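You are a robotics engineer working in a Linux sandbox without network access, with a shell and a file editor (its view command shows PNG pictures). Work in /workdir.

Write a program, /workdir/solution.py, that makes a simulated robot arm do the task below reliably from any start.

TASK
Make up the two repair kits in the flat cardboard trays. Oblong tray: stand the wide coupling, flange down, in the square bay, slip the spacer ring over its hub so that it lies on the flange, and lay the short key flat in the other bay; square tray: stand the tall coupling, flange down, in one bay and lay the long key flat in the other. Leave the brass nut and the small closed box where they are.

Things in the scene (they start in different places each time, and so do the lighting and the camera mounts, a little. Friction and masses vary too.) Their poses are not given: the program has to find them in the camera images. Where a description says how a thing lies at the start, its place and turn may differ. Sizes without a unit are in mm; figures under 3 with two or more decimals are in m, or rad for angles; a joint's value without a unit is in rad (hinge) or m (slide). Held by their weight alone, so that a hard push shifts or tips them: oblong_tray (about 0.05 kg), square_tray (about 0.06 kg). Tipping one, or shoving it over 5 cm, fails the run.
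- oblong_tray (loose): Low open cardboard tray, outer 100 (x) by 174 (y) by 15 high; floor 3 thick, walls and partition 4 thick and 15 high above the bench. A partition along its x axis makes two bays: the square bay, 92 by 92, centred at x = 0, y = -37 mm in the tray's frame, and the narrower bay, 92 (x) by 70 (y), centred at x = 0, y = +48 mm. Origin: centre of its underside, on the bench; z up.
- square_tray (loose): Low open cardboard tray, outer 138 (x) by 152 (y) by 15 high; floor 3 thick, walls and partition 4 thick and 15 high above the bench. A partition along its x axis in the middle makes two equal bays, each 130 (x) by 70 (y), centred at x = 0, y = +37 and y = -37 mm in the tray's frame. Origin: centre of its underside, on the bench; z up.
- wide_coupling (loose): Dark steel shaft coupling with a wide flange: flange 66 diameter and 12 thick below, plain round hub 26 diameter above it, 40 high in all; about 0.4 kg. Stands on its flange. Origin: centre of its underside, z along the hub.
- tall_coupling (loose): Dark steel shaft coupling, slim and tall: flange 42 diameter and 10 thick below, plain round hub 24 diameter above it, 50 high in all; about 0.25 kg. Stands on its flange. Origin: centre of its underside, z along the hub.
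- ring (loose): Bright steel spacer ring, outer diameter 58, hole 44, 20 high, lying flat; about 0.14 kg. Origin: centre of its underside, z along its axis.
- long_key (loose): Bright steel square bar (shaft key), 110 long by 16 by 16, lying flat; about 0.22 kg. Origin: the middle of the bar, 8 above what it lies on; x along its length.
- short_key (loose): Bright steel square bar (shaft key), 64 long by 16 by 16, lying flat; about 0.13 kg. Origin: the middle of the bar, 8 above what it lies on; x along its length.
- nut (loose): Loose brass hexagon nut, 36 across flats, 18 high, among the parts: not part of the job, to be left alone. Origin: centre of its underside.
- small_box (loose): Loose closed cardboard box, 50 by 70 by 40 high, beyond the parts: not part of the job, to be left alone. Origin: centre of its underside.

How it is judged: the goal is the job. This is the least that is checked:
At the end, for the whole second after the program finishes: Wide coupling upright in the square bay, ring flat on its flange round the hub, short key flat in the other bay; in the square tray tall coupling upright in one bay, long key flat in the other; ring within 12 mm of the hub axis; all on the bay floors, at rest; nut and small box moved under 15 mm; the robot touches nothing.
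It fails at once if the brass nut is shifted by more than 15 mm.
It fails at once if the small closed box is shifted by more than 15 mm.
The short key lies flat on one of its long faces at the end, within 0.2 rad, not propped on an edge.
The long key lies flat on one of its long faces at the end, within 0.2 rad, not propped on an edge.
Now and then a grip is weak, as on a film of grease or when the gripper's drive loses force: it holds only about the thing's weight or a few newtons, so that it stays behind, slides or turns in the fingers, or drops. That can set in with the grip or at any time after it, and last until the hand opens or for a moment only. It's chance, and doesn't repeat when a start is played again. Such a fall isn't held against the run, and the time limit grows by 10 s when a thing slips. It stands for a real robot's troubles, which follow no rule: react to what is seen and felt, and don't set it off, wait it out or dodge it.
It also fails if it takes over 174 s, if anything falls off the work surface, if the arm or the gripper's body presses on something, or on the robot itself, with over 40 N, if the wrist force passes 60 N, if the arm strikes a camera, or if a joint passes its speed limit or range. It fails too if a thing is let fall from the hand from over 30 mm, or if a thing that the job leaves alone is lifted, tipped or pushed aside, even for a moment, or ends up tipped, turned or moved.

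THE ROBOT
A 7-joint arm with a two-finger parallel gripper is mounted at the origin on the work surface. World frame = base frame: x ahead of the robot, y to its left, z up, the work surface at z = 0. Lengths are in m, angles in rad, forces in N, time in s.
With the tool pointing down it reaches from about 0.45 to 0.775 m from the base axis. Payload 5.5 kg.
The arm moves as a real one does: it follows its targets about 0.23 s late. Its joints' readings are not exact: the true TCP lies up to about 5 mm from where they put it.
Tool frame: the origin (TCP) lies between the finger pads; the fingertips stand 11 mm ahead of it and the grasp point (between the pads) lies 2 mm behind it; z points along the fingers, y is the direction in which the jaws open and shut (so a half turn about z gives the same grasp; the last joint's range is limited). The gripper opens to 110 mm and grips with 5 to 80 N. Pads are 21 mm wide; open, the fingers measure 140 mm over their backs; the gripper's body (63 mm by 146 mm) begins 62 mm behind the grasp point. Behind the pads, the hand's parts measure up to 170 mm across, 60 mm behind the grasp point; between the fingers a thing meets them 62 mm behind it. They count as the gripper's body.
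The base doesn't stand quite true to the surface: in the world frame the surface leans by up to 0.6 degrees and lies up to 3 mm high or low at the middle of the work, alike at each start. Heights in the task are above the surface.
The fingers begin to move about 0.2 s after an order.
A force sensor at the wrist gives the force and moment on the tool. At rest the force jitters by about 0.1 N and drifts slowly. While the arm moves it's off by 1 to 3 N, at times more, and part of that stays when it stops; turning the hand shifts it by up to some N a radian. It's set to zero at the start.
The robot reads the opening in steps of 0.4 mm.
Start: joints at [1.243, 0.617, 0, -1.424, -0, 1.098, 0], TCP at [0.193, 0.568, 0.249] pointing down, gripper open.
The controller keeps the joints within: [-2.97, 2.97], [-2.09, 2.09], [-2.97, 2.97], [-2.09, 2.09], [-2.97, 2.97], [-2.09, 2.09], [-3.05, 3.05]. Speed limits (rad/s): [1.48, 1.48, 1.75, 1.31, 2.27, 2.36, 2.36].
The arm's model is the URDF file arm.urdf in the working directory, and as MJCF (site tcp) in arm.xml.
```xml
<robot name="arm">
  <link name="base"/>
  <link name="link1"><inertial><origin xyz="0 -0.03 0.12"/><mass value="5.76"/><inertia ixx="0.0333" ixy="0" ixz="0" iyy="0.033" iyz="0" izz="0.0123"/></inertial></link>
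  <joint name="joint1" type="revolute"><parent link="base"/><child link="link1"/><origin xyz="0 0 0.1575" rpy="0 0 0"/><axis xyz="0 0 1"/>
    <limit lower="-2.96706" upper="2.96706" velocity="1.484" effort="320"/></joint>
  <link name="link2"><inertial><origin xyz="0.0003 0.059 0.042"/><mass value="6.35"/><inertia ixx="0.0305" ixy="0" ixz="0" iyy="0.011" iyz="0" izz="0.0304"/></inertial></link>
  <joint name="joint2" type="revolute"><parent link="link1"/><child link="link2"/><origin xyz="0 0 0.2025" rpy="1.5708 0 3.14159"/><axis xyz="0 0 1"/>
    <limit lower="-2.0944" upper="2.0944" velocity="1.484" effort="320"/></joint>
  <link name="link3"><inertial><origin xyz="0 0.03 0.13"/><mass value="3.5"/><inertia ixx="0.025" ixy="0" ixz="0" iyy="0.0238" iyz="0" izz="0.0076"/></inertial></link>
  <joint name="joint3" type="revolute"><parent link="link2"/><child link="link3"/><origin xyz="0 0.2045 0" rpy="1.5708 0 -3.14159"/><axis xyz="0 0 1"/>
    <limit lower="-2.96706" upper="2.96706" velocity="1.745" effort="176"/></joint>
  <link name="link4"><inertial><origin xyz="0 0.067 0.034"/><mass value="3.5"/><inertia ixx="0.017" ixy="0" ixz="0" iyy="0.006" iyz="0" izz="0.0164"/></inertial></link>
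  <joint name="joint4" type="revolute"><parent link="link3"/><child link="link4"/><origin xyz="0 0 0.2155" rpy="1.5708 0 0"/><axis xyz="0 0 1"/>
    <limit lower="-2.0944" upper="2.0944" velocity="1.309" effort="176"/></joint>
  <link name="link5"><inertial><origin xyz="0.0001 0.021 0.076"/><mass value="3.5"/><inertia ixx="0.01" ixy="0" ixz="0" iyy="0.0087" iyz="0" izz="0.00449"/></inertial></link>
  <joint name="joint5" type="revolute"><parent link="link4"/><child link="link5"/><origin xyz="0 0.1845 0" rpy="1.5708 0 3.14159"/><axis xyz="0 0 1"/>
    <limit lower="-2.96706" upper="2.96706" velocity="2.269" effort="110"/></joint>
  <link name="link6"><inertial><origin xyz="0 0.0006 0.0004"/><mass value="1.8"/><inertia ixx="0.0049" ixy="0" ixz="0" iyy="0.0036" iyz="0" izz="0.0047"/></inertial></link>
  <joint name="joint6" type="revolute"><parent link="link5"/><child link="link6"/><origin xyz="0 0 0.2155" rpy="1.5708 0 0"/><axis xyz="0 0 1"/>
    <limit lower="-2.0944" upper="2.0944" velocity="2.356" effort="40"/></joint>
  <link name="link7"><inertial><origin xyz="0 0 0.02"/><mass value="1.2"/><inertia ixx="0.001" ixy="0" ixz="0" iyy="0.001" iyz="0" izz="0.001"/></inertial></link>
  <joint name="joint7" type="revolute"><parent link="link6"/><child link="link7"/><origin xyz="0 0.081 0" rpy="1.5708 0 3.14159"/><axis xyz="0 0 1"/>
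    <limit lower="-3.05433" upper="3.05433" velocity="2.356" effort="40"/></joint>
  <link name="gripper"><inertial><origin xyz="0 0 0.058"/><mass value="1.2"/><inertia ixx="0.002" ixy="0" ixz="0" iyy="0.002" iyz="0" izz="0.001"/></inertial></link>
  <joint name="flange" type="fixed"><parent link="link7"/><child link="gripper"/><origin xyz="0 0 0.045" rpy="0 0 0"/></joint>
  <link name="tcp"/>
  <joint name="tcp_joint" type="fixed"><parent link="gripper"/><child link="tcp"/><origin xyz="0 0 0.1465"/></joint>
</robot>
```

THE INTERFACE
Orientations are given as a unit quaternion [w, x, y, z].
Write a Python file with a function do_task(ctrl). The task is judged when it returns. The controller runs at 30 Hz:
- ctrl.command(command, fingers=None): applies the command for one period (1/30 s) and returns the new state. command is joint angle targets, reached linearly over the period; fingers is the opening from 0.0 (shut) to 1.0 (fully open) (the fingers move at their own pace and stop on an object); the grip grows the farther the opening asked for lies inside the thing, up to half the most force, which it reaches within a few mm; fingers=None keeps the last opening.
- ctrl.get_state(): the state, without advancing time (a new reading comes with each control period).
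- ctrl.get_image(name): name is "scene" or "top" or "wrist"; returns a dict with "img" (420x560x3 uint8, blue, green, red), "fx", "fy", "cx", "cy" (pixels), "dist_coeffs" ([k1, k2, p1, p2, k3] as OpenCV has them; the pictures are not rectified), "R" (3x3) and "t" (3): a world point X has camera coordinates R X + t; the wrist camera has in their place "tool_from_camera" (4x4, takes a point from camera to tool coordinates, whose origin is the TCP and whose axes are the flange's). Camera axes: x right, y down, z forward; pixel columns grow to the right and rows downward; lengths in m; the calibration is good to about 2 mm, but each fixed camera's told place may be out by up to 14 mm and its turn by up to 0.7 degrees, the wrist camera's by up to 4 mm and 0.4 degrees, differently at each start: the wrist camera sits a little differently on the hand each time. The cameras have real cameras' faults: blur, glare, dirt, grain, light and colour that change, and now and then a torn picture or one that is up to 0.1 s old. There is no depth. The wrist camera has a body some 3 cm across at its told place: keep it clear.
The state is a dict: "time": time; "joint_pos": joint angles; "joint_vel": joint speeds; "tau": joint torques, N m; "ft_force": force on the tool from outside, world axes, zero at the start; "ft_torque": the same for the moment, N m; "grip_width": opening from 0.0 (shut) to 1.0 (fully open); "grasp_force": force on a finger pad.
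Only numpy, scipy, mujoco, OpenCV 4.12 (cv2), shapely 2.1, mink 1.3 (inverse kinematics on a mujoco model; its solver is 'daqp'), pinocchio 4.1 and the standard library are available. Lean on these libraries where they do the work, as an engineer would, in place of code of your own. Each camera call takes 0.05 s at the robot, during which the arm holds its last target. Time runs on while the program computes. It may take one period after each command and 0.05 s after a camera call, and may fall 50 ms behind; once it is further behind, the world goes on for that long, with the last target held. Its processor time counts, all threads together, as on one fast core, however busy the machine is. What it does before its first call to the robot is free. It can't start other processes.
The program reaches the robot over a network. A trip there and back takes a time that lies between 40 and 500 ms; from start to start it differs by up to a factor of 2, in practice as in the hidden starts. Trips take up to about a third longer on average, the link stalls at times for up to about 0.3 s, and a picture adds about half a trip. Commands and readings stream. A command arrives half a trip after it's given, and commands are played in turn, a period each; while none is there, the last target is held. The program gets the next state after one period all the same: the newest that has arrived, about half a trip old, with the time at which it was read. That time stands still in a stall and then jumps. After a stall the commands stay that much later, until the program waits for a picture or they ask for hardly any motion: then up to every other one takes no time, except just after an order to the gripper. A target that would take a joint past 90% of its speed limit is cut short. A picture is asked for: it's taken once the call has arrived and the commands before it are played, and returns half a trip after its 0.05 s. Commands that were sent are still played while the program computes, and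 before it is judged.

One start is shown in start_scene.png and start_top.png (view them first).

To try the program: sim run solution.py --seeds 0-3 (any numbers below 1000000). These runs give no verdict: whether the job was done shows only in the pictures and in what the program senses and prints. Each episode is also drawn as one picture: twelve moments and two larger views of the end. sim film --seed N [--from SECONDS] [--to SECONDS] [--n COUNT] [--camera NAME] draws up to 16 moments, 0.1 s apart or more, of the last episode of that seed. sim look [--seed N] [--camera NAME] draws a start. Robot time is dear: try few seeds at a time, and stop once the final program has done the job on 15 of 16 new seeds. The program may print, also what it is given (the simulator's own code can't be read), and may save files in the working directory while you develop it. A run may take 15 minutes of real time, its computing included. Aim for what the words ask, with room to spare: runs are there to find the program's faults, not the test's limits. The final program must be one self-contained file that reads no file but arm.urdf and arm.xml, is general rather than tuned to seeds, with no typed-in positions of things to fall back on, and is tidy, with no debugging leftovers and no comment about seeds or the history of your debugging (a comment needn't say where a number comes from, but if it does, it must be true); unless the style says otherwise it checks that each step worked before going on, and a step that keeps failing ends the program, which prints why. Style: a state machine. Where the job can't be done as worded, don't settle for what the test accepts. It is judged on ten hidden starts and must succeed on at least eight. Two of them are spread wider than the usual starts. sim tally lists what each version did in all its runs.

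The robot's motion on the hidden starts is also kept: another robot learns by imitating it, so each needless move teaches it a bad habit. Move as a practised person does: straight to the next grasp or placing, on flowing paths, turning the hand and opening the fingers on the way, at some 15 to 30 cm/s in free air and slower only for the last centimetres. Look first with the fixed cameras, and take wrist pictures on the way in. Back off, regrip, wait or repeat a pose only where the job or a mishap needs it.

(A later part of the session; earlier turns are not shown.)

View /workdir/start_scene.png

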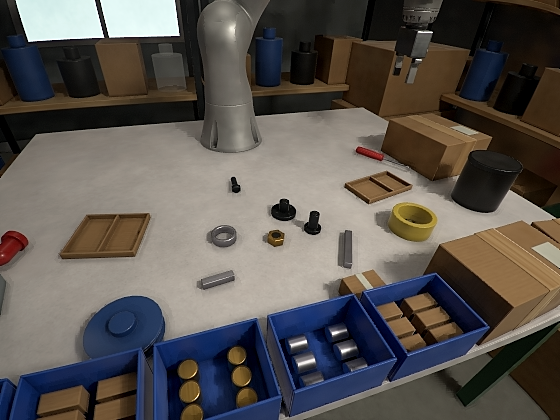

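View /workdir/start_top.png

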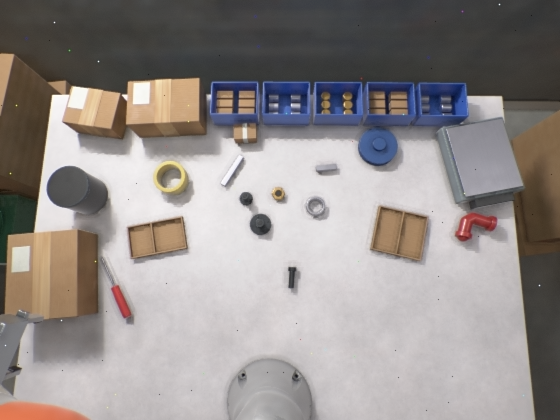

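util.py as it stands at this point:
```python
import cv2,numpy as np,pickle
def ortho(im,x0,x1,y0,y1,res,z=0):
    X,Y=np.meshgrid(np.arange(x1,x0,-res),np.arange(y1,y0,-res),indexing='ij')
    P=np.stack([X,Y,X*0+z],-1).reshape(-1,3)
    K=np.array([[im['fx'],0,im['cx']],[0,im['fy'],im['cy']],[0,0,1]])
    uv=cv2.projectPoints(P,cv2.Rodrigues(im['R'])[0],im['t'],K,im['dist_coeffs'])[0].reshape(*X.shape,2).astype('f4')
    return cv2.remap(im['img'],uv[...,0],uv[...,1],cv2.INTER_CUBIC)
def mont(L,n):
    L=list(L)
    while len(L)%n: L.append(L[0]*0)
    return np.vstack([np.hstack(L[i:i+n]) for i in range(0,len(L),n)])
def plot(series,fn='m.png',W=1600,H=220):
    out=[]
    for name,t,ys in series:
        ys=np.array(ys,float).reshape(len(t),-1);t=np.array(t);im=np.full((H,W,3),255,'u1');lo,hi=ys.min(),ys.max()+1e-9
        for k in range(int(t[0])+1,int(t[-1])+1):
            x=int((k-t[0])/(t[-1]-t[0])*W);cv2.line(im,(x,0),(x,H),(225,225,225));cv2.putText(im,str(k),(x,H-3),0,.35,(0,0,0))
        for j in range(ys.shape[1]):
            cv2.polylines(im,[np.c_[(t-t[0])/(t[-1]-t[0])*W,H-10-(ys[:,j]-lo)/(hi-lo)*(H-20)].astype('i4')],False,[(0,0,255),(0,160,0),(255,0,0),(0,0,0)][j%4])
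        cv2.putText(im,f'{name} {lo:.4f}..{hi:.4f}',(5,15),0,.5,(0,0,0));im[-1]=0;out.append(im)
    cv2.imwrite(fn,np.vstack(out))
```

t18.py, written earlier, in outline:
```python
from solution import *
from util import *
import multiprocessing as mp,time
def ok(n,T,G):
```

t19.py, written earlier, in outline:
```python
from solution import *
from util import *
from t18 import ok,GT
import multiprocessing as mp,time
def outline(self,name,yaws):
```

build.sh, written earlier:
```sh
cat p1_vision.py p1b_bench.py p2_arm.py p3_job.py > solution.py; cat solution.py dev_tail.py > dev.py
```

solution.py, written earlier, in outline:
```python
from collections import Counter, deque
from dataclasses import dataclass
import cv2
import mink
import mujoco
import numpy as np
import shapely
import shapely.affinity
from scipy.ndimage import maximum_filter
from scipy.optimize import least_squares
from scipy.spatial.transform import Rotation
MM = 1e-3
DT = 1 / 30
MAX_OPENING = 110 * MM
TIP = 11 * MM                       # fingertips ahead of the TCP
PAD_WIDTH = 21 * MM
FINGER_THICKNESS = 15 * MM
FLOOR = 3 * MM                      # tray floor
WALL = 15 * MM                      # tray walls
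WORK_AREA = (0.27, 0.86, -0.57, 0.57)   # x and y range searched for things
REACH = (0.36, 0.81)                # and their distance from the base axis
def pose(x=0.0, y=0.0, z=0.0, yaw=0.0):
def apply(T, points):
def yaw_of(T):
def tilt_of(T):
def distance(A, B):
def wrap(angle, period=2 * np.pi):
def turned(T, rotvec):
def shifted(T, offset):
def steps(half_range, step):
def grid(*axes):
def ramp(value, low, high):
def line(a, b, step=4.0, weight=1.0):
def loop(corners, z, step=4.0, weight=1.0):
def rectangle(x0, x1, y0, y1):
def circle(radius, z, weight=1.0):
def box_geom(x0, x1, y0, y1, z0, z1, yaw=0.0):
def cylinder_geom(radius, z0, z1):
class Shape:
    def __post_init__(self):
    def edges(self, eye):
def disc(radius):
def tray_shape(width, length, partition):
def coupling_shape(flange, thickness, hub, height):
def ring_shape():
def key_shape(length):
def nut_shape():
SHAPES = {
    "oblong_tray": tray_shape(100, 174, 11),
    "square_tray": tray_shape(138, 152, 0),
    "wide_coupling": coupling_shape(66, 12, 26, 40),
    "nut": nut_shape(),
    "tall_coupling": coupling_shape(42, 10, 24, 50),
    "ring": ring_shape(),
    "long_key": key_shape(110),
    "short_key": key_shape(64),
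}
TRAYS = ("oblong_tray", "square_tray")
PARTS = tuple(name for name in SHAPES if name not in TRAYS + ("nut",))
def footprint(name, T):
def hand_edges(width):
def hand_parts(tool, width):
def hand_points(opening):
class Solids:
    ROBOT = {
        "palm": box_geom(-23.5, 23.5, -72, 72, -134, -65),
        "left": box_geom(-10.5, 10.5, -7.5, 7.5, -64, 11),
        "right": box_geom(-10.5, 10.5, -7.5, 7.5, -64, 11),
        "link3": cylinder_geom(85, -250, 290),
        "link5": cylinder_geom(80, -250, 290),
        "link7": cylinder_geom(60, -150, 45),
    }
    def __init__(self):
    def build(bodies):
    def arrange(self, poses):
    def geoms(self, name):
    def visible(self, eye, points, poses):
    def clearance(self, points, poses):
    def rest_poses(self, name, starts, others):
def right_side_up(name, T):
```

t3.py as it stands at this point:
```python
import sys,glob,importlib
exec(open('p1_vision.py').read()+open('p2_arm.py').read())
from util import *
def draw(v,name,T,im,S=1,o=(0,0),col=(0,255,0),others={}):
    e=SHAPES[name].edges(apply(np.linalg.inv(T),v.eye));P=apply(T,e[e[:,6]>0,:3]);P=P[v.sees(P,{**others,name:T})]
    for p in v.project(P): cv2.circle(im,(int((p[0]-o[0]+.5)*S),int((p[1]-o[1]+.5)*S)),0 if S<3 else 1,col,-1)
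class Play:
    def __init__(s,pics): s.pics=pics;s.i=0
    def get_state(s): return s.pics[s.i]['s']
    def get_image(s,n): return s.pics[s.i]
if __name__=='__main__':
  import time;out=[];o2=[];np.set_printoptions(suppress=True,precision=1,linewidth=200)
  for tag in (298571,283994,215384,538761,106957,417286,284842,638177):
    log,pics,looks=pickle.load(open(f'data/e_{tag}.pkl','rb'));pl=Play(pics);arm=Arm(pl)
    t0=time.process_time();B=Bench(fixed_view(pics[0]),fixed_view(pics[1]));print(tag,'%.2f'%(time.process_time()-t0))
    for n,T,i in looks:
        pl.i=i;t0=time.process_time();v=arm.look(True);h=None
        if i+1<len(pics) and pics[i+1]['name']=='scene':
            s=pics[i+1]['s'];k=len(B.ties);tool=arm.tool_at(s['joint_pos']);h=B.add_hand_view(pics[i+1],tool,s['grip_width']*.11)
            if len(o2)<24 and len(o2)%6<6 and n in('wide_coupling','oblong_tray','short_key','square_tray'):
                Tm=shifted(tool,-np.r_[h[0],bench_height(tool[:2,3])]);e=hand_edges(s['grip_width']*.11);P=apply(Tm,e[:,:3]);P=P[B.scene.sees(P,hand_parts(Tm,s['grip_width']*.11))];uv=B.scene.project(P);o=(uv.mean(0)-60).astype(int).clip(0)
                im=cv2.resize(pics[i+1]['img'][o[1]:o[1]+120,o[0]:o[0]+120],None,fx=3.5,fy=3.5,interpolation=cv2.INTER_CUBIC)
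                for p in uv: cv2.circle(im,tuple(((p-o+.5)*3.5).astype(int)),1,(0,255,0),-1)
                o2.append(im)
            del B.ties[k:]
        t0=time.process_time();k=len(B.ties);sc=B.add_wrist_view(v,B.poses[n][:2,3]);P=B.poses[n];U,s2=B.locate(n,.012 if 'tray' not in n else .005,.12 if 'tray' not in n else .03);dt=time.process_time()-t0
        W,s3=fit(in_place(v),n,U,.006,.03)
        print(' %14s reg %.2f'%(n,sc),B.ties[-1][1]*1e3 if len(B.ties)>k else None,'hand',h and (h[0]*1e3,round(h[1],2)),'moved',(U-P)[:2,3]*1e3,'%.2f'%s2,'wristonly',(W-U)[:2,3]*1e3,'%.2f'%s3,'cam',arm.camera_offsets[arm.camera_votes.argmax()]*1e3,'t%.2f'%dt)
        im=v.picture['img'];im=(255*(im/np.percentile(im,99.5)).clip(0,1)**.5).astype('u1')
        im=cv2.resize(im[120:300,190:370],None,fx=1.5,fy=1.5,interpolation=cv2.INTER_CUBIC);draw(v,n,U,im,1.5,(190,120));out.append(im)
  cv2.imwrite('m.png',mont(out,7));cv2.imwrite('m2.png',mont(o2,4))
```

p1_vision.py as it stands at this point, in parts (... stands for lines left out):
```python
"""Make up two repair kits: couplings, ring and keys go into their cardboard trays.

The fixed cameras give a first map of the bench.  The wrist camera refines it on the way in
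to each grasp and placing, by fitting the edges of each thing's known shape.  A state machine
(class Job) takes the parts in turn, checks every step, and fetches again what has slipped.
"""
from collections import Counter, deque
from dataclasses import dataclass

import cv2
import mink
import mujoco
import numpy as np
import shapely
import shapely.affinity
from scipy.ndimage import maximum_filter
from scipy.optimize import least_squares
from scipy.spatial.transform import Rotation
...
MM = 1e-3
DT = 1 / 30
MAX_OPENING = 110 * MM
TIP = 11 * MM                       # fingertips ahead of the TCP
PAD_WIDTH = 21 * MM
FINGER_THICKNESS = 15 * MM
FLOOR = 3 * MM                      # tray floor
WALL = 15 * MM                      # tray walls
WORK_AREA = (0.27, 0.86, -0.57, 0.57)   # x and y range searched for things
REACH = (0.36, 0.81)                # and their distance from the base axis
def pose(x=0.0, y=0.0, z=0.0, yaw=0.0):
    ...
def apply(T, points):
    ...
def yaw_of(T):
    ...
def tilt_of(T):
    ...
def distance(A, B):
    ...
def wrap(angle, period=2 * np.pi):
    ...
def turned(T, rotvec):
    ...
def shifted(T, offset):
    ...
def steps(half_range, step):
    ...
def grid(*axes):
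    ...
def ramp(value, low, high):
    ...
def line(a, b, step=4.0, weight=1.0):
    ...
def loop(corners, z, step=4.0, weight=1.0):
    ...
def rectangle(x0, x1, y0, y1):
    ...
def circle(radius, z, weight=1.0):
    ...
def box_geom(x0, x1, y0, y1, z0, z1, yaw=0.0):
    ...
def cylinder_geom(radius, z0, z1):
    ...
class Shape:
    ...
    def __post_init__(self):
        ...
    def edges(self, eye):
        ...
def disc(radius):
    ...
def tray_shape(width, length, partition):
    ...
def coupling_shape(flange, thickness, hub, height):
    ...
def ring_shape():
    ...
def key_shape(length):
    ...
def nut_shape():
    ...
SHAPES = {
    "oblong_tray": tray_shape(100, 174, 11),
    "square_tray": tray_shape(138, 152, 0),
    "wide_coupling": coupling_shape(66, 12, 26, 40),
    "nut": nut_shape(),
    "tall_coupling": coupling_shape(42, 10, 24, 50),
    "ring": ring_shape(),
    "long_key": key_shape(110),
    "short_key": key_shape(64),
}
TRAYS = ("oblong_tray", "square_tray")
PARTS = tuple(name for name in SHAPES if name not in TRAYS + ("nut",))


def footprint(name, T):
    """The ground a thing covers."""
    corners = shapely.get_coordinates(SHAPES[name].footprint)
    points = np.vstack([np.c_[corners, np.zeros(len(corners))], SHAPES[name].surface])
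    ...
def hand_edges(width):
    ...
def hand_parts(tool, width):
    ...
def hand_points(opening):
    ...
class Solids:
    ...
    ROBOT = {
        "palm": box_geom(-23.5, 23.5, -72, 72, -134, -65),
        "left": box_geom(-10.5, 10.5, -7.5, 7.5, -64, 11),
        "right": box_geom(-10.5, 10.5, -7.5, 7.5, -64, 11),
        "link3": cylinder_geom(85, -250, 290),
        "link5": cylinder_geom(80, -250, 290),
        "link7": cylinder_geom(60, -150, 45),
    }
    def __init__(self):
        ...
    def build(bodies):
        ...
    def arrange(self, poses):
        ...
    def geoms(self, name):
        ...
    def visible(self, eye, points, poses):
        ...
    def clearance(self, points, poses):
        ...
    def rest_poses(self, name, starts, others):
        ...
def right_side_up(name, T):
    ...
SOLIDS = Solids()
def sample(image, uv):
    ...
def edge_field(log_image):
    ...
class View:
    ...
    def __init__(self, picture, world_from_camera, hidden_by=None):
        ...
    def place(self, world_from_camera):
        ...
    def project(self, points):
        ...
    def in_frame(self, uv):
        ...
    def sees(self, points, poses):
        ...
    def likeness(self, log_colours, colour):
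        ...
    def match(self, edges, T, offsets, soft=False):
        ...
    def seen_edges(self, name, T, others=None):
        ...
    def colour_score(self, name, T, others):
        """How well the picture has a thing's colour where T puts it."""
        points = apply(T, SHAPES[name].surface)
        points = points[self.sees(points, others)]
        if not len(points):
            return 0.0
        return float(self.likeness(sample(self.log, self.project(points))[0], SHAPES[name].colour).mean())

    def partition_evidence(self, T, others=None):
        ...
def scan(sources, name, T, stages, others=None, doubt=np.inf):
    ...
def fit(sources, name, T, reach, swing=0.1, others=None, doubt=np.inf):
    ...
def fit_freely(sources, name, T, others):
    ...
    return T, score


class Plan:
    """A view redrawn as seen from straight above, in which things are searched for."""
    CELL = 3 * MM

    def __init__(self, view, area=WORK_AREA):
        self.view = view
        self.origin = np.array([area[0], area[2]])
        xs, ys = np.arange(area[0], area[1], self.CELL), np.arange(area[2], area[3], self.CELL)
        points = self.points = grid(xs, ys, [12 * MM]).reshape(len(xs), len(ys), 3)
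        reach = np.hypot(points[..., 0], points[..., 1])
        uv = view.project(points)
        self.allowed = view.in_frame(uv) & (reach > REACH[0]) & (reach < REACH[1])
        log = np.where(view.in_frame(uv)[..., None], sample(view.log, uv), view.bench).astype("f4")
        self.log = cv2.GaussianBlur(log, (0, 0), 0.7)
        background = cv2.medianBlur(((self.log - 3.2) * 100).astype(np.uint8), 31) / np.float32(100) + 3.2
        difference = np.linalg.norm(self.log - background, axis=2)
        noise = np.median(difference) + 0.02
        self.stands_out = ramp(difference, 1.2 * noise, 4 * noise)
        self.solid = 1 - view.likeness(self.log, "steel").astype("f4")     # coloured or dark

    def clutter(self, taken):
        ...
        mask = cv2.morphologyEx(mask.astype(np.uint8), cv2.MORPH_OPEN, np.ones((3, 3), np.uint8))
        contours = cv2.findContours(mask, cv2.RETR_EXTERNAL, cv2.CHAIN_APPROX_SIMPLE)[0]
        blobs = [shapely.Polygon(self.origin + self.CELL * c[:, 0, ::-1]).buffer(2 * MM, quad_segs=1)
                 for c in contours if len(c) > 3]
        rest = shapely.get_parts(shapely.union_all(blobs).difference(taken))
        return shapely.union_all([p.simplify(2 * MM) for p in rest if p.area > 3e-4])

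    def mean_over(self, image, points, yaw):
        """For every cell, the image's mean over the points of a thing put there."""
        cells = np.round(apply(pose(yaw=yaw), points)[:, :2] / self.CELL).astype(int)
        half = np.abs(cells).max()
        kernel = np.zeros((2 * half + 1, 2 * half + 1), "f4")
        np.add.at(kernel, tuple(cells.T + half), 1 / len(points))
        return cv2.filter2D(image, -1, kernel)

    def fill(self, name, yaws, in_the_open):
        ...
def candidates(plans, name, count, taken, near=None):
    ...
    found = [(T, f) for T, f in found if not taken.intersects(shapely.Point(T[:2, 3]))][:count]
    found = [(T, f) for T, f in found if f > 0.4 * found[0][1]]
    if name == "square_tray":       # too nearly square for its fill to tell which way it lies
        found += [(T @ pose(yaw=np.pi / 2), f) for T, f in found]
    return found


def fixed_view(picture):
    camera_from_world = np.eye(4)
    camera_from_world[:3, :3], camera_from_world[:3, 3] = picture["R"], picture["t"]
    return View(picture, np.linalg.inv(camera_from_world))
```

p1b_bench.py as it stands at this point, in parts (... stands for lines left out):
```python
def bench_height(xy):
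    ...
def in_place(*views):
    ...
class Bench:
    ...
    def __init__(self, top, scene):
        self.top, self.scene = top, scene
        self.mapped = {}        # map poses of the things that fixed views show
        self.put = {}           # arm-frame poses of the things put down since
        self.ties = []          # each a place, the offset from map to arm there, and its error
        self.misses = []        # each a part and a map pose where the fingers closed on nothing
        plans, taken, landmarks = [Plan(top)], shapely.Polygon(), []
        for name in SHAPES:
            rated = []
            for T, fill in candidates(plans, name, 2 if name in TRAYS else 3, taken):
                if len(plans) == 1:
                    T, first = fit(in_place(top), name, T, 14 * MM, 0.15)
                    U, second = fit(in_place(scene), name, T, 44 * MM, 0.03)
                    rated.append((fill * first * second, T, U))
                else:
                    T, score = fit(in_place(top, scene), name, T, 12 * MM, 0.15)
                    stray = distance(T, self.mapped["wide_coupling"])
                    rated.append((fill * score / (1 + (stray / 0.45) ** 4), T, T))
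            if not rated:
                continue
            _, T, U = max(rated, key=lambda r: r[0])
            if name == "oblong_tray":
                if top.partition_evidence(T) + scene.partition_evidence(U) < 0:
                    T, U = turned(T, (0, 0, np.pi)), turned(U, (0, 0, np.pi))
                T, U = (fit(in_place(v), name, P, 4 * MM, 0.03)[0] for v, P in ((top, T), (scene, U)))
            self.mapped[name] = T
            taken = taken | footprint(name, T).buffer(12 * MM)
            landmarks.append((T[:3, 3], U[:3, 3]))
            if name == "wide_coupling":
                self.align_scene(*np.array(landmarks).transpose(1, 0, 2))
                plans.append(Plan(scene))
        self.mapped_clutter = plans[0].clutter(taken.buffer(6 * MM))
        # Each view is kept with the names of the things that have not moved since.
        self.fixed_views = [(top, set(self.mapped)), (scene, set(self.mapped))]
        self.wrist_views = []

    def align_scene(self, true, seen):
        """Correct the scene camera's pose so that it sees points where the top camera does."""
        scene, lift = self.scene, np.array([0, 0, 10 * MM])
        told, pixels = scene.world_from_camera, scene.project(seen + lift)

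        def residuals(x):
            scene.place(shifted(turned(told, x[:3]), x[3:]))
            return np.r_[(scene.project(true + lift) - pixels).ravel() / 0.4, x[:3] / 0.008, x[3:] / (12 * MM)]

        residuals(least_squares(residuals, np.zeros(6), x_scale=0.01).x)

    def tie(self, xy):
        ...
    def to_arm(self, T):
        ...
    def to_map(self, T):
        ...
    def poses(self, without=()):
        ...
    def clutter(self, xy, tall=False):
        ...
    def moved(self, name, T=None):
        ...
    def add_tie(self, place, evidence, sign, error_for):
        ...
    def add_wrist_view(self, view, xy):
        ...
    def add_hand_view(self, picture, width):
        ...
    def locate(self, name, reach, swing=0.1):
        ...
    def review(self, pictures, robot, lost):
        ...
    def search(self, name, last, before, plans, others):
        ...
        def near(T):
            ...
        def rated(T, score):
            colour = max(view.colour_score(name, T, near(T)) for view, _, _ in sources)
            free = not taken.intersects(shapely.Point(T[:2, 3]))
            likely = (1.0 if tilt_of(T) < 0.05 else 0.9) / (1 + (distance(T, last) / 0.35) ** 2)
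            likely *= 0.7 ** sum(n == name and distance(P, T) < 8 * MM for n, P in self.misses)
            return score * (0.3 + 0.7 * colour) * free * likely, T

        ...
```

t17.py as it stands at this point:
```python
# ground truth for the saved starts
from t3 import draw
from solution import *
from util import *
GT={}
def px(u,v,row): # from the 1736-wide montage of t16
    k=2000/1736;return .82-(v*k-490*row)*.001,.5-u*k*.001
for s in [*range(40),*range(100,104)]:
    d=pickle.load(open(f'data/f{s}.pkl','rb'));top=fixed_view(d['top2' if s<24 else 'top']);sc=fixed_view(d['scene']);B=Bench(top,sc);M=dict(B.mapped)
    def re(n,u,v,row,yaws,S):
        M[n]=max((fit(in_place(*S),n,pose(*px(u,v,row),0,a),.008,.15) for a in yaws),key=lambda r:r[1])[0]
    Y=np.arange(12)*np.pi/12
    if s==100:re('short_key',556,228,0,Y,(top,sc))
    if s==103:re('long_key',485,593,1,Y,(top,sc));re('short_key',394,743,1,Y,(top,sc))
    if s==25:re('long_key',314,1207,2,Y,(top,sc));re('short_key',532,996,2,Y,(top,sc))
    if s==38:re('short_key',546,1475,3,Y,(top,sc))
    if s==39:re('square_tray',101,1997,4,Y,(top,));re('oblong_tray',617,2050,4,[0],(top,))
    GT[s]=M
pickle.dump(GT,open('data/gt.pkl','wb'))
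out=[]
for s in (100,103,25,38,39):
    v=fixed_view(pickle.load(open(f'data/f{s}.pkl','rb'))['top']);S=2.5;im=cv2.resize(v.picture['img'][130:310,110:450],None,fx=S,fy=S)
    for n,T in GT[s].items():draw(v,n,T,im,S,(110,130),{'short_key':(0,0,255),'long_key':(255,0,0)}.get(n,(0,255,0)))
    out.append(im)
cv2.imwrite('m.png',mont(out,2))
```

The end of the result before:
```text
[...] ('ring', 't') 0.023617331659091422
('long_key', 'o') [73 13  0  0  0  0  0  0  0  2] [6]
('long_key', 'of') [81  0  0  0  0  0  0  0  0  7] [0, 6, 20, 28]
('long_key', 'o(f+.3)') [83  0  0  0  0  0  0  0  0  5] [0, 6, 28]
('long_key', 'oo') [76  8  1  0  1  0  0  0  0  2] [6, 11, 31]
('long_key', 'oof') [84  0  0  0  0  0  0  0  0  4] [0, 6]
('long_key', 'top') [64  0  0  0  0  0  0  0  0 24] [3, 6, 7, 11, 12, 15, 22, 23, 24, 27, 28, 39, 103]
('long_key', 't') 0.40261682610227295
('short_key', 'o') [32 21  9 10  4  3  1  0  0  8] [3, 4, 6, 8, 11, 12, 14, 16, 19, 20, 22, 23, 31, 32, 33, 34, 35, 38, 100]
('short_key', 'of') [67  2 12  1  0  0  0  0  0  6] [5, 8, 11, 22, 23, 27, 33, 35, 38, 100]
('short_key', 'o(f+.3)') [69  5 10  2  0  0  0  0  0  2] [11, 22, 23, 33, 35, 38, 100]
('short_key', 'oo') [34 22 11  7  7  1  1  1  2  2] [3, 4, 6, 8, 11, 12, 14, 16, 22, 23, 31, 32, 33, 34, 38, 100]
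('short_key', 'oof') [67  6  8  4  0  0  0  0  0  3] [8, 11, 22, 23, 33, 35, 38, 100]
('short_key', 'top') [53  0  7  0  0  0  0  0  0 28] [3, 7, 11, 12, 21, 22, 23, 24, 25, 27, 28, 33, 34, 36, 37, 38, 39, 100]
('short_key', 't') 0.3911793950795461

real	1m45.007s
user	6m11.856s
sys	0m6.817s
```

```bash
cd /workdir && cat > t20.py <<'E'
from solution import *
from util import *
from t18 import ok,GT
from t19 import outline,A,CAM
import multiprocessing as mp,time
def one(a):
    s,k=a;d=pickle.load(open(f'data/f{s}.pkl','rb'));top=fixed_view(d[k]);sc=fixed_view(d['scene']);G=GT[s];sc.place(CAM[a])
    plans=[Plan(top),Plan(sc)];rows=[]
    for n in ('ring','long_key','short_key'):
        yaws = np.arange(30) * np.pi / 30 if SHAPES[n].symmetry >= np.pi else [0.0]
        O=[outline(p,n,yaws) for p in plans];F=[p.fill(n,yaws,True) for p in plans]
        taken=shapely.union_all([footprint(m,G[m]).buffer(.012) for m in list(SHAPES)[:5]])
        o=np.mean(O,0);f=np.mean(F,0).clip(0);v=o*(f+.3)
        best,which=v.max(0),v.argmax(0);peaks=np.argwhere((best==maximum_filter(best,11))&(best>0));pk=peaks[np.argsort(-best[tuple(peaks.T)])][:60]
        found=[(pose(*plans[0].points[i,j,:2],0,yaws[which[i,j]]),i,j) for i,j in pk];found=[x for x in found if not taken.intersects(shapely.Point(x[0][:2,3]))][:7]
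        for r,(T,i,j) in enumerate(found):
            T,sco=fit(in_place(top,sc),n,T,.016,.12);w=which[i,j]
            e=[float(v.match(v.seen_edges(n,T)[0],T,np.zeros((1,3)))[0]) if v.seen_edges(n,T)[1]>0 else 0 for v in(top,sc)]
            c=[v.colour_score(n,T,{}) for v in(top,sc)]
            lum=[sample(v.log,v.project(apply(T,SHAPES[n].surface)))[0].mean(1) for v in(top,sc)];bg=[np.median(sample(v.log,v.project(apply(T,SHAPES[n].surroundings)))[0].mean(1)) for v in(top,sc)]
            on=[m for m in G if footprint(m,G[m]).intersects(footprint(n,T))]
            rows.append(dict(s=s,k=k,n=n,r=r,T=T,f=[x[w,i,j] for x in F],o=[x[w,i,j] for x in O],e=e,c=c,ok=ok(n,T,G[n]),on=on,sc=sco,lum=[np.median(l)-b for l,b in zip(lum,bg)],sd=[l.std() for l in lum],black=[top.black,sc.black]))
    return rows
if __name__=='__main__':
    Q=mp.Pool().map(one,A);pickle.dump(Q,open('data/cand2.pkl','wb'))
E
time python t20.py; cat > t21.py <<'E'
import pickle,numpy as np
Q=pickle.load(open('data/cand2.pkl','rb'));np.set_printoptions(precision=2,suppress=True,linewidth=200)
def sh(x):return '%s %s r%d ok%d on%s xy%s e%s f%s c%s lum%s sd%s'%(x['s'],x['n'],x['r'],x['ok'],x['on'],x['T'][:2,3],*[np.array(x[k]) for k in('e','f','c','lum','sd')])
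for n in('ring','long_key','short_key'):
    M=[]
    for rows in Q[::2]:
        R=[x for x in rows if x['n']==n];g=[x for x in R if x['ok']];b=[x for x in R if not x['ok'] and (not x['on'] or x['on']==[n] or n=='long_key')]
        if not g: print('MISSING',[sh(x) for x in R if n in x['on']]);continue
        g=max(g,key=lambda x:x['sc']);b=max(b,key=lambda x:x['sc']);M.append((g['sc']/b['sc'],g,b))
    M.sort(key=lambda m:m[0]);print(n,np.array([m[0] for m in M]))
    for m in M[:6]:print('  +',sh(m[1]));print('  -',sh(m[2]))
    print('true lum',np.percentile([m[1]['lum'] for m in M],[0,5,50,100],axis=0).T,'c',np.percentile([m[1]['c'] for m in M],[0,5,50],axis=0).T)
B=[x for rows in Q[::2] for x in rows if x['n']=='short_key' and not x['on'] and x['T'][0,3]<.42 and x['sc']>.15]
print('bolt',len(B),*[(k,np.percentile([x[k] for x in B],[0,50,95,100],axis=0).T) for k in('lum','c','e')])
E
python t21.py
```

```text
MISSING ["20 ring r0 ok0 on['ring'] xy[ 0.54 -0.15] e[0.28 0.3 ] f[0.31 0.42] c[0.87 1.  ] lum[-0.16 -0.04] sd[0.07 0.16]"]
MISSING ["38 ring r0 ok0 on['ring'] xy[0.44 0.05] e[0.25 0.24] f[0.64 0.26] c[0.61 0.88] lum[-0.42 -0.32] sd[0.1 0.1]"]
MISSING ["39 ring r0 ok0 on['ring'] xy[0.46 0.19] e[0.33 0.18] f[0.65 0.39] c[1.   0.66] lum[-0.12 -0.53] sd[0.07 0.29]"]
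ring [0.92 1.25 1.28 1.28 1.29 1.3  1.3  1.31 1.33 1.33 1.34 1.37 1.37 1.37 1.37 1.4  1.41 1.42 1.44 1.45 1.45 1.45 1.46 1.46 1.46 1.47 1.47 1.47 1.48 1.49 1.5  1.5  1.57 1.63 1.66 1.68 1.73 1.84 1.86
 1.88 1.89]
  + 103 ring r0 ok1 on['ring'] xy[0.7  0.18] e[0.2  0.23] f[0.61 0.56] c[0.96 1.  ] lum[-0.28 -0.28] sd[0.05 0.16]
  - 103 ring r1 ok0 on[] xy[0.7 0.3] e[0.3  0.16] f[-1.58 -1.83] c[0.75 0.  ] lum[-0.05  0.01] sd[0.07 0.2 ]
  + 21 ring r0 ok1 on['ring'] xy[ 0.56 -0.01] e[0.24 0.25] f[0.74 0.82] c[1. 1.] lum[-0.14 -0.26] sd[0.08 0.13]
  - 21 ring r1 ok0 on[] xy[0.71 0.36] e[0.28 0.11] f[-1.28 -1.75] c[0.65 0.  ] lum[ 0.25 -0.01] sd[0.25 0.16]
  + 26 ring r0 ok1 on['ring'] xy[0.6  0.13] e[0.2  0.33] f[0.9  0.69] c[0.92 1.  ] lum[-0.31 -0.1 ] sd[0.05 0.15]
  - 26 ring r1 ok0 on[] xy[0.66 0.3 ] e[0.3  0.11] f[-1.59 -1.69] c[0.46 0.  ] lum[-0.07 -0.02] sd[0.07 0.17]
  + 25 ring r0 ok1 on['ring'] xy[ 0.59 -0.2 ] e[0.25 0.24] f[0.41 0.84] c[1. 1.] lum[ 0.05 -0.28] sd[0.1  0.22]
  - 25 ring r1 ok0 on[] xy[0.69 0.31] e[0.24 0.14] f[-1.6  -1.76] c[0.56 0.  ] lum[-0.04  0.03] sd[0.19 0.09]
  + 36 ring r0 ok1 on['ring'] xy[0.68 0.08] e[0.18 0.29] f[0.55 0.73] c[1.   0.87] lum[-0.06 -0.6 ] sd[0.1  0.27]
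  - 36 ring r1 ok0 on[] xy[0.67 0.38] e[0.29 0.07] f[-1.48 -1.78] c[0.5 0. ] lum[0.25 0.03] sd[0.16 0.1 ]
  + 1 ring r0 ok1 on['ring'] xy[0.51 0.04] e[0.22 0.26] f[0.81 0.65] c[0.78 0.96] lum[-0.27  0.23] sd[0.07 0.29]
  - 1 ring r2 ok0 on[] xy[0.63 0.36] e[0.29 0.07] f[-1.33 -1.75] c[0.57 0.  ] lum[-0.04 -0.02] sd[0.13 0.17]
true lum [[-0.45 -0.42 -0.18  0.08]
 [-0.65 -0.54 -0.3   0.47]] c [[0.63 0.78 1.  ]
 [0.63 0.87 1.  ]]
long_key [0.94 0.96 0.99 0.99 1.15 1.15 1.16 1.18 1.18 1.18 1.18 1.2  1.2  1.21 1.21 1.22 1.23 1.25 1.29 1.29 1.3  1.3  1.31 1.31 1.32 1.33 1.33 1.34 1.38 1.39 1.41 1.41 1.42 1.43 1.47 1.52 1.52 1.52 1.53
 1.56 1.57 1.58 1.58 1.75]
  + 11 long_key r0 ok1 on['long_key'] xy[ 0.54 -0.02] e[0.16 0.44] f[0.84 0.78] c[1. 1.] lum[-0.08 -0.17] sd[0.03 0.04]
  - 11 long_key r3 ok0 on[] xy[0.53 0.26] e[0.26 0.38] f[-0.64 -0.42] c[1. 0.] lum[-0.01 -1.06] sd[0.02 0.07]
  + 14 long_key r0 ok1 on['long_key'] xy[ 0.68 -0.14] e[0.26 0.29] f[0.33 0.87] c[1.   0.97] lum[ 0.06 -0.55] sd[0.06 0.06]
  - 14 long_key r3 ok0 on[] xy[0.34 0.05] e[0.36 0.22] f[0.11 0.02] c[0.43 0.37] lum[-0.73 -1.23] sd[0.37 0.77]
  + 31 long_key r0 ok1 on['long_key'] xy[0.65 0.07] e[0.11 0.4 ] f[0.82 0.7 ] c[1. 1.] lum[-0.08 -0.32] sd[0.02 0.08]
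  - 31 long_key r6 ok0 on['oblong_tray'] xy[ 0.4 -0.3] e[0.22 0.28] f[-0.49 -0.66] c[0.22 0.31] lum[-0.42 -0.38] sd[0.12 0.33]
  + 0 long_key r0 ok1 on['long_key'] xy[ 0.6  -0.01] e[0.27 0.25] f[0.55 0.64] c[1. 1.] lum[-0.11 -0.08] sd[0.04 0.09]
  - 0 long_key r6 ok0 on[] xy[0.52 0.26] e[0.21 0.32] f[-0.3  -0.04] c[1.   0.17] lum[-0.01 -0.87] sd[0.07 0.15]
  + 29 long_key r0 ok1 on['long_key'] xy[0.68 0.03] e[0.26 0.4 ] f[0.7  0.72] c[1. 1.] lum[-0.14 -0.24] sd[0.06 0.04]
  - 29 long_key r5 ok0 on[] xy[0.26 0.44] e[0.36 0.22] f[-0.18  0.42] c[0.08 0.59] lum[-0.45 -0.24] sd[0.09 0.08]
  + 1 long_key r0 ok1 on['long_key'] xy[ 0.59 -0.12] e[0.29 0.37] f[0.41 0.43] c[0.52 1.  ] lum[-0.26 -0.08] sd[0.04 0.05]
  - 1 long_key r5 ok0 on[] xy[0.43 0.54] e[0.25 0.32] f[-0.67 -0.48] c[0.54 0.1 ] lum[-0.07 -0.62] sd[0.07 0.12]
true lum [[-0.4  -0.32 -0.13  0.23]
 [-0.85 -0.67 -0.36  0.32]] c [[0.52 0.94 1.  ]
 [0.11 0.64 1.  ]]

real	0m46.912s
user	2m48.404s
sys	0m2.654s
Traceback (most recent call last):
  File "/workdir/t21.py", line 9, in <module>
    g=max(g,key=lambda x:x['sc']);b=max(b,key=lambda x:x['sc']);M.append((g['sc']/b['sc'],g,b))
                                    ~~~^^^^^^^^^^^^^^^^^^^^^^^^
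ValueError: max() iterable argument is empty
```

```bash
cd /workdir && sed -i "s/for n in('ring','long_key','short_key')/for n in('short_key',)/; s/b=max(b,key=lambda x:x\['sc'\]);/b=max(b or [dict(g,sc=.01)],key=lambda x:x['sc']);/; s/M\[:6\]/M[:12]/" t21.py; python t21.py
```

```text
MISSING ["11 short_key r2 ok0 on['short_key'] xy[ 0.63 -0.08] e[0.19 0.38] f[0.05 0.36] c[1. 1.] lum[-0.02  0.17] sd[0.01 0.07]"]
MISSING ["38 short_key r2 ok0 on['short_key'] xy[ 0.58 -0.12] e[0.55 0.15] f[0.28 0.82] c[0.59 1.  ] lum[-0.52  0.  ] sd[0.09 0.  ]"]
short_key [ 0.47  0.57  0.69  0.72  0.74  0.77  0.8   0.82  0.84  0.85  0.87  0.92  0.92  0.94  0.96  0.97  1.    1.02  1.05  1.06  1.12  1.14  1.14  1.18  1.3   1.41  1.43  1.46  1.55  1.7   1.84  2.    2.01
  2.01  2.47  2.51  2.59 29.68 30.11 32.75 34.46 35.29]
  + 100 short_key r3 ok1 on['short_key'] xy[ 0.56 -0.14] e[0.19 0.18] f[0.76 0.32] c[0.88 1.  ] lum[-0.12 -0.07] sd[0.02 0.07]
  - 100 short_key r2 ok0 on[] xy[ 0.36 -0.06] e[0.55 0.24] f[-0.16  0.65] c[0.   0.89] lum[-0.78 -0.6 ] sd[0.06 0.14]
  + 14 short_key r0 ok1 on['short_key'] xy[ 0.63 -0.09] e[0.18 0.31] f[0.39 1.  ] c[1. 1.] lum[-0.01 -0.53] sd[0.05 0.06]
  - 14 short_key r4 ok0 on[] xy[0.36 0.04] e[0.58 0.29] f[-0.15 -0.35] c[0.   0.03] lum[-0.74 -1.56] sd[0.04 0.35]
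  + 34 short_key r0 ok1 on['short_key'] xy[0.55 0.03] e[0.34 0.31] f[0.72 0.96] c[1.   0.96] lum[-0.16 -0.61] sd[0.02 0.08]
  - 34 short_key r4 ok0 on[] xy[0.38 0.01] e[0.57 0.37] f[-0.14 -0.39] c[0.  0.1] lum[-0.95 -1.45] sd[0.09 0.3 ]
  + 28 short_key r0 ok1 on['short_key'] xy[ 0.42 -0.08] e[0.32 0.24] f[0.43 0.76] c[1. 1.] lum[-0.07 -0.37] sd[0.02 0.06]
  - 28 short_key r5 ok0 on[] xy[ 0.36 -0.03] e[0.48 0.3 ] f[-0.28 -0.51] c[0.   0.03] lum[-0.76 -1.45] sd[0.16 0.28]
  + 21 short_key r0 ok1 on['short_key'] xy[0.73 0.11] e[0.37 0.33] f[0.47 0.89] c[1.   0.99] lum[ 0.12 -0.39] sd[0.   0.03]
  - 21 short_key r4 ok0 on[] xy[0.37 0.02] e[0.63 0.32] f[-0.18  0.18] c[0.   0.36] lum[-0.86 -0.61] sd[0.07 0.11]
  + 8 short_key r1 ok1 on['short_key'] xy[ 0.66 -0.23] e[0.39 0.19] f[0.81 0.1 ] c[1. 1.] lum[-0.15  0.01] sd[0.01 0.03]
  - 8 short_key r6 ok0 on[] xy[ 0.35 -0.06] e[0.44 0.32] f[-0.29 -0.67] c[0.04 0.05] lum[-0.82 -1.4 ] sd[0.13 0.17]
  + 15 short_key r0 ok1 on['short_key'] xy[0.67 0.19] e[0.34 0.43] f[0.61 0.64] c[1.   0.75] lum[-0.07 -0.59] sd[0.03 0.05]
  - 15 short_key r3 ok0 on[] xy[ 0.38 -0.04] e[0.59 0.4 ] f[-0.11 -0.3 ] c[0.   0.06] lum[-0.86 -1.14] sd[0.09 0.17]
  + 35 short_key r0 ok1 on['short_key'] xy[ 0.63 -0.03] e[0.3  0.39] f[0.67 0.81] c[1. 1.] lum[-0.27  0.04] sd[0.01 0.04]
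  - 35 short_key r6 ok0 on[] xy[0.35 0.  ] e[0.6  0.23] f[0.03 0.24] c[0.  0.6] lum[-0.73 -0.78] sd[0.06 0.25]
  + 33 short_key r2 ok1 on['short_key'] xy[ 0.53 -0.12] e[0.3  0.29] f[0.69 0.66] c[0.76 1.  ] lum[-0.11 -0.08] sd[0.04 0.06]
  - 33 short_key r5 ok0 on[] xy[0.8  0.07] e[0.57 0.13] f[-0.37 -1.23] c[1.   0.21] lum[0.36 0.57] sd[0.06 0.4 ]
  + 16 short_key r0 ok1 on['short_key'] xy[ 0.45 -0.16] e[0.23 0.33] f[0.73 0.23] c[1.   0.33] lum[-0.09 -0.63] sd[0.04 0.05]
  - 16 short_key r4 ok0 on[] xy[0.78 0.09] e[0.5  0.17] f[-0.4 -1.3] c[1.  0.1] lum[0.31 0.08] sd[0.1  0.26]
  + 27 short_key r0 ok1 on['short_key'] xy[ 0.51 -0.  ] e[0.34 0.31] f[0.12 0.78] c[1. 1.] lum[-0.04 -0.36] sd[0.01 0.08]
  - 27 short_key r3 ok0 on[] xy[0.39 0.05] e[0.47 0.27] f[-0.3  -0.44] c[0.   0.03] lum[-0.79 -1.24] sd[0.12 0.21]
  + 22 short_key r2 ok1 on['short_key'] xy[0.45 0.04] e[0.2 0.3] f[0.32 0.81] c[1. 1.] lum[-0.01 -0.47] sd[0.03 0.1 ]
  - 22 short_key r5 ok0 on[] xy[0.28 0.45] e[0.31 0.23] f[-0.19 -0.65] c[0. 0.] lum[-0.44 -0.45] sd[0.06 0.06]
true lum [[-0.45 -0.34 -0.15  0.12]
 [-0.76 -0.74 -0.36  0.3 ]] c [[0.44 0.69 1.  ]
 [0.33 0.71 1.  ]]
bolt 28 ('lum', array([[-0.95, -0.6 , -0.2 , -0.05],
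       [-1.56, -0.6 , -0.07,  0.11]])) ('c', array([[0.  , 0.  , 0.66, 0.92],
       [0.  , 0.04, 0.83, 0.98]])) ('e', array([[0.17, 0.36, 0.6 , 0.63],
       [0.05, 0.27, 0.36, 0.4 ]]))
```

```bash
cd /workdir && mkdir -p bak && cp p*.py bak/ && python - <<'E'
s=open('p1_vision.py').read()
a=s.index('    def mean_over(self');b=s.index('def fixed_view(')
s=s[:a]+'''    def presence(self, colour, in_the_open):
        """How far each cell could be part of a thing of this colour, and how far it is no free ground."""
        present = busy = self.view.likeness(self.log, colour).astype("f4")
        if colour != "card":
            present = busy = present * self.stands_out
            if in_the_open:
                busy = np.maximum(present, 0.6 * self.stands_out) + 1.5 * self.solid
        return present, busy

    def edges_at(self, height):
        """The edge field of whatever lies at a height."""
        points = self.points * (1, 1, 0) + (0, 0, height)
        return cv2.GaussianBlur(edge_field(sample(self.view.log, self.view.project(points))), (0, 0), 0.6)


def gather(image, points, weights, yaw):
    """For every cell of a plan, the image's weighted sum over the points of a thing put there."""
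    cells = np.round(apply(pose(yaw=yaw), points)[:, :2] / Plan.CELL).astype(int)
    half = np.abs(cells).max()
    kernel = np.zeros((2 * half + 1, 2 * half + 1), "f4")
    np.add.at(kernel, tuple(cells.T + half), weights)
    return cv2.filter2D(image, -1, kernel)


def fill_map(plans, shape, yaws, in_the_open):
    """For every yaw and cell, how well a thing's colour fills just its footprint there."""
    present, busy = np.mean([plan.presence(shape.colour, in_the_open) for plan in plans], axis=0)
    return np.array([gather(present, shape.surface, 1 / len(shape.surface), yaw)
                     - gather(busy, shape.surroundings, 1 / len(shape.surroundings), yaw) for yaw in yaws])


def outline_map(plans, shape, yaws):
    """For every yaw and cell, the evidence for the edges of a thing's top face there."""
    cos, sin = cv2.split(np.mean([plan.edges_at(shape.height) for plan in plans], axis=0))
    edges = np.vstack(shape.fixed_edges)
    edges = edges[edges[:, 2] > shape.height - 0.1 * MM]
    points, angles = edges[:, :3], np.arctan2(edges[:, 4], edges[:, 3])
    share = np.linalg.norm(edges[:, 3:5], axis=1) * edges[:, 6]
    share /= share[share > 0].sum()
    return np.array([gather(cos, points, share * np.cos(2 * (angles + yaw)), yaw)
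                     - gather(sin, points, share * np.sin(2 * (angles + yaw)), yaw) for yaw in yaws])


def candidates(plans, name, count, taken, near=None):
    """The likeliest poses of a thing outside the taken ground, each with its fill.

    It lies flat in the open, unless a pose is given near which it went astray.
    """
    shape, cells = SHAPES[name], plans[0].points[..., :2]
    yaws = np.arange(20) * np.pi / 20 if shape.symmetry >= np.pi else [0.0]
    score = fill = np.maximum(fill_map(plans, shape, yaws, near is None), 0)
    if near is not None:
        score = fill / (1 + ((cells - near[:2, 3]) ** 2).sum(2) / 0.25 ** 2)
    elif shape.colour == "steel":       # much the colour of the bench
        score = (fill + 0.2) * outline_map(plans, shape, yaws)
    best, which = score.max(0) * plans[0].allowed, score.argmax(0)
    peaks = np.argwhere((best == maximum_filter(best, 11)) & (best > 0.02))
    peaks = peaks[~shapely.intersects_xy(taken, cells[tuple(peaks.T)])]
    peaks = peaks[np.argsort(-best[tuple(peaks.T)])[:count]]
    found = [(pose(*cells[i, j], 0.0, yaws[which[i, j]]), fill[which[i, j], i, j])
             for i, j in peaks if best[i, j] > 0.25 * best[tuple(peaks[0])]]
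    if name == "square_tray":       # too nearly square for its fill to tell which way it lies
        found += [(T @ pose(yaw=np.pi / 2), f) for T, f in found]
    return found


def colour_rating(views, name, T, others):
    """How well the top and the scene view have a thing's colour at T.  The top view tells more."""
    top, scene = (view.colour_score(name, T, others) for view in views)
    return (0.15 + 0.85 * top) * (0.5 + 0.5 * scene)


def assign(options):
    """From each thing's options (rating, pose, ...) take one, so that none overlap and all rate best."""
    names = [name for name in options if options[name]]
    ground = {name: [footprint(name, option[1]) for option in options[name]] for name in names}

    def rating(picks):
        shapes = [ground[name][i] for name, i in zip(names, picks)]
        overlaps = sum(a.intersects(b) for a, b in combinations(shapes, 2))
        return 0.01 ** overlaps * np.prod([max(options[name][i][0], 1e-4) for name, i in zip(names, picks)])

    picks = max(product(*(range(len(options[name])) for name in names)), key=rating)
    return {name: options[name][i][1:] for name, i in zip(names, picks)}


'''+s[b:]
s=s.replace('from dataclasses import dataclass\n','from dataclasses import dataclass\nfrom itertools import combinations, product\n')
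s=s.replace('''"""How well the picture has a thing's colour where T puts it."""''','''"""How well the picture has a thing's colour where T puts it; middling if that is hidden."""''')
s=s.replace('''        if not len(points):
            return 0.0
        return float(self.likeness''','''        if not len(points):
            return 0.6
        return float(self.likeness''')
s=s.replace('''    def __init__(self, view, area=WORK_AREA):
        self.view = view
        self.origin = np.array([area[0], area[2]])
        xs, ys = np.arange(area[0], area[1], self.CELL), np.arange(area[2], area[3], self.CELL)
''','''    def __init__(self, view):
        x0, x1, y0, y1 = WORK_AREA
        self.view, self.origin = view, np.array([x0, y0])
        xs, ys = np.arange(x0, x1, self.CELL), np.arange(y0, y1, self.CELL)
''')
open('p1_vision.py','w').write(s)
s=open('p1b_bench.py').read()
a=s.index('        self.mapped = {}  ');b=s.index('    def align_scene')
s=s[:a]+'''        self.put = {}           # arm-frame poses of the things put down
        self.ties = []          # each a place, the offset from map to arm there, and its error
        self.misses = []        # each a part and a map pose where the fingers did not find it
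        plan = Plan(top)
        self.mapped = self.find_landmarks([plan, Plan(scene)])      # map poses of what fixed views show
        self.mapped.update(self.find_the_rest([plan, Plan(scene)]))
        self.mapped_clutter = plan.clutter(self.ground(18 * MM))
        # Each view is kept with the names of the things that have not moved since.
        self.fixed_views = [(top, set(self.mapped)), (scene, set(self.mapped))]
        self.wrist_views = []

    def ground(self, margin):
        return shapely.union_all([footprint(name, T).buffer(margin) for name, T in self.mapped.items()])

    def find_landmarks(self, plans):
        """Find the plainest things in each view by itself, and align the scene camera on them."""
        views, options = (self.top, self.scene), {}
        for name in LANDMARKS:
            options[name] = []
            for start, fill in candidates(plans, name, 2 if name in TRAYS else 4, shapely.Polygon()):
                T, first = fit(in_place(self.top), name, start, 30 * MM, 0.15)
                U, second = fit(in_place(self.scene), name, T, 44 * MM, 0.03)
                if name == "oblong_tray":
                    if self.top.partition_evidence(T) + self.scene.partition_evidence(U) < 0:
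                        T, U = turned(T, (0, 0, np.pi)), turned(U, (0, 0, np.pi))
                    (T, first), (U, second) = (fit(in_place(v), name, P, 4 * MM, 0.03) for v, P in zip(views, (T, U)))
                options[name].append((fill * first * second, T, U))
        found = assign(options)
        if found:
            self.align_scene(*np.array(list(found.values()))[:, :, :3, 3].transpose(1, 0, 2))
        return {name: T for name, (T, _) in found.items()}

    def find_the_rest(self, plans):
        """Find the other things in both views at once."""
        views, taken, options = (self.top, self.scene), self.ground(12 * MM), {}
        for name in (name for name in SHAPES if name not in LANDMARKS):
            options[name] = []
            for start, fill in candidates(plans, name, 7 if name == "short_key" else 3, taken):
                T, score = fit(in_place(*views), name, start, 16 * MM, 0.12)
                options[name].append((score * (fill + 0.2) * colour_rating(views, name, T, {}), T))
        return {name: T for name, (T,) in assign(options).items()}

'''+s[b:]
s=s.replace('''            colour = max(view.colour_score(name, T, near(T)) for view, _, _ in sources)
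''','''            colour = colour_rating([plan.view for plan in plans], name, T, near(T))
''')
open('p1b_bench.py','w').write(s)
s=open('p1_vision.py').read()
s=s.replace('''PARTS = tuple(''','''LANDMARKS = TRAYS + ("wide_coupling",)
PARTS = tuple(''')
open('p1_vision.py','w').write(s)
E
sh build.sh
cat > t22.py <<'E'
import solution,sys
from solution import *
from util import *
import multiprocessing as mp,time
GT=pickle.load(open('data/gt.pkl','rb'))
def same(n,T,G,tol):
    sy=SHAPES[n].symmetry
    return distance(T,G)<tol and (n=='nut' or not sy or abs(wrap(yaw_of(T)-yaw_of(G),sy))<.15)
A0=solution.assign
def one(a):
    s,k=a;d=pickle.load(open(f'data/f{s}.pkl','rb'));mar={}
    def asg(o):
        r=A0(o);val=lambda o,r:np.prod([max(max(x[0] for x in o[n] if x[1] is r[n][0]),1e-4) for n in r])*.01**sum(footprint(a,r[a][0]).intersects(footprint(b,r[b][0])) for a,b in combinations(r,2))
        t=time.process_time()
        for n in r:
            o2=dict(o);o2[n]=[x for x in o[n] if not same(n,x[1],r[n][0],.01)]
            if o2[n]:r2=A0(o2);mar[n]=(val(o,r)/val(o2,r2),r2[n][0][:2,3].round(2),distance(r2[n][0],r[n][0]))
        mar['t']=mar.get('t',0)+time.process_time()-t
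        return r
    solution.assign=asg
    t=time.process_time();B=Bench(fixed_view(d[k]),fixed_view(d['scene']));t=time.process_time()-t-mar.pop('t')
    bad=[(n,round(distance(B.mapped[n],G)*1e3) if n in B.mapped else None) for n,G in GT.get(s,{}).items() if n not in B.mapped or not same(n,B.mapped[n],G,.005)]
    return bad,mar,t
if __name__=='__main__':
    A=[(s,k) for s in (eval(sys.argv[1]) if len(sys.argv)>1 else GT) for k in('top','top2')];Q=mp.Pool().map(one,A)
    print('time',np.mean([q[2] for q in Q]))
    for a,q in zip(A,Q):
        if q[0]:print('BAD',a,q[0])
    for n in SHAPES:
        m=sorted([(q[1][n][0],a[0],q[1][n][1],q[1][n][2]) for a,q in zip(A,Q) if n in q[1]],key=lambda x:x[0]);print(n,['%.2f s%d %s d%.0f'%(x[0],x[1],x[2],x[3]*1e3) for x in m[:6]])
E
python t22.py
```

```text
time 3.2062798611590906
BAD (3, 'top') [('short_key', 13)]
BAD (11, 'top') [('short_key', 2)]
BAD (11, 'top2') [('short_key', 2)]
BAD (14, 'top') [('oblong_tray', 8), ('short_key', 5)]
BAD (16, 'top') [('oblong_tray', 980)]
BAD (16, 'top2') [('oblong_tray', 979)]
BAD (38, 'top') [('ring', 8), ('short_key', 15)]
BAD (38, 'top2') [('ring', 7), ('short_key', 15)]
BAD (39, 'top') [('ring', 9)]
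BAD (39, 'top2') [('oblong_tray', 7), ('ring', 8), ('short_key', 6)]
oblong_tray ['7.11 s36 [0.31 0.57] d302', '7.51 s23 [0.41 0.57] d392', '7.72 s6 [0.4  0.57] d368', '8.20 s34 [0.4  0.56] d300', '8.23 s36 [0.31 0.56] d302', '8.30 s23 [0.41 0.57] d392']
square_tray ['1.73 s103 [0.52 0.32] d18', '1.76 s103 [0.52 0.32] d17', '1.90 s22 [0.48 0.28] d9', '1.93 s22 [0.48 0.28] d9', '1.99 s27 [0.55 0.27] d10', '2.00 s27 [0.55 0.27] d10']
wide_coupling ['2.61 s16 [ 0.49 -0.04] d199', '2.71 s16 [ 0.49 -0.04] d199', '2.93 s29 [ 0.49 -0.02] d201', '2.95 s29 [ 0.49 -0.02] d201', '3.39 s39 [0.45 0.19] d232', '3.42 s39 [0.45 0.19] d232']
nut ['35.98 s3 [0.62 0.13] d157', '36.94 s3 [0.62 0.13] d157', '224.37 s20 [0.44 0.02] d111', '246.36 s22 [ 0.63 -0.22] d205', '298.21 s22 [ 0.63 -0.22] d204']
tall_coupling ['3.68 s0 [0.37 0.04] d342', '3.69 s0 [0.37 0.04] d342', '5.90 s27 [0.39 0.04] d296', '6.23 s29 [0.76 0.01] d160', '6.24 s29 [0.76 0.01] d160', '6.24 s27 [0.39 0.04] d296']
ring ['2.86 s20 [0.69 0.34] d506', '12.02 s38 [0.68 0.1 ] d245', '12.12 s38 [0.68 0.1 ] d246', '12.74 s0 [0.69 0.13] d188', '12.81 s0 [0.69 0.13] d187', '14.06 s29 [0.63 0.1 ] d179']
long_key ['1.78 s25 [ 0.73 -0.29] d542', '1.79 s16 [ 0.48 -0.16] d424', '1.98 s16 [ 0.48 -0.16] d425', '1.99 s37 [ 0.74 -0.08] d178', '2.05 s1 [0.67 0.16] d295', '2.05 s1 [0.67 0.16] d295']
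short_key ['1.17 s11 [0.43 0.05] d237', '1.22 s8 [0.5  0.03] d303', '1.28 s8 [0.5  0.03] d303', '1.40 s38 [0.46 0.08] d231', '1.41 s1 [0.34 0.5 ] d457', '1.42 s38 [0.46 0.08] d230']
```

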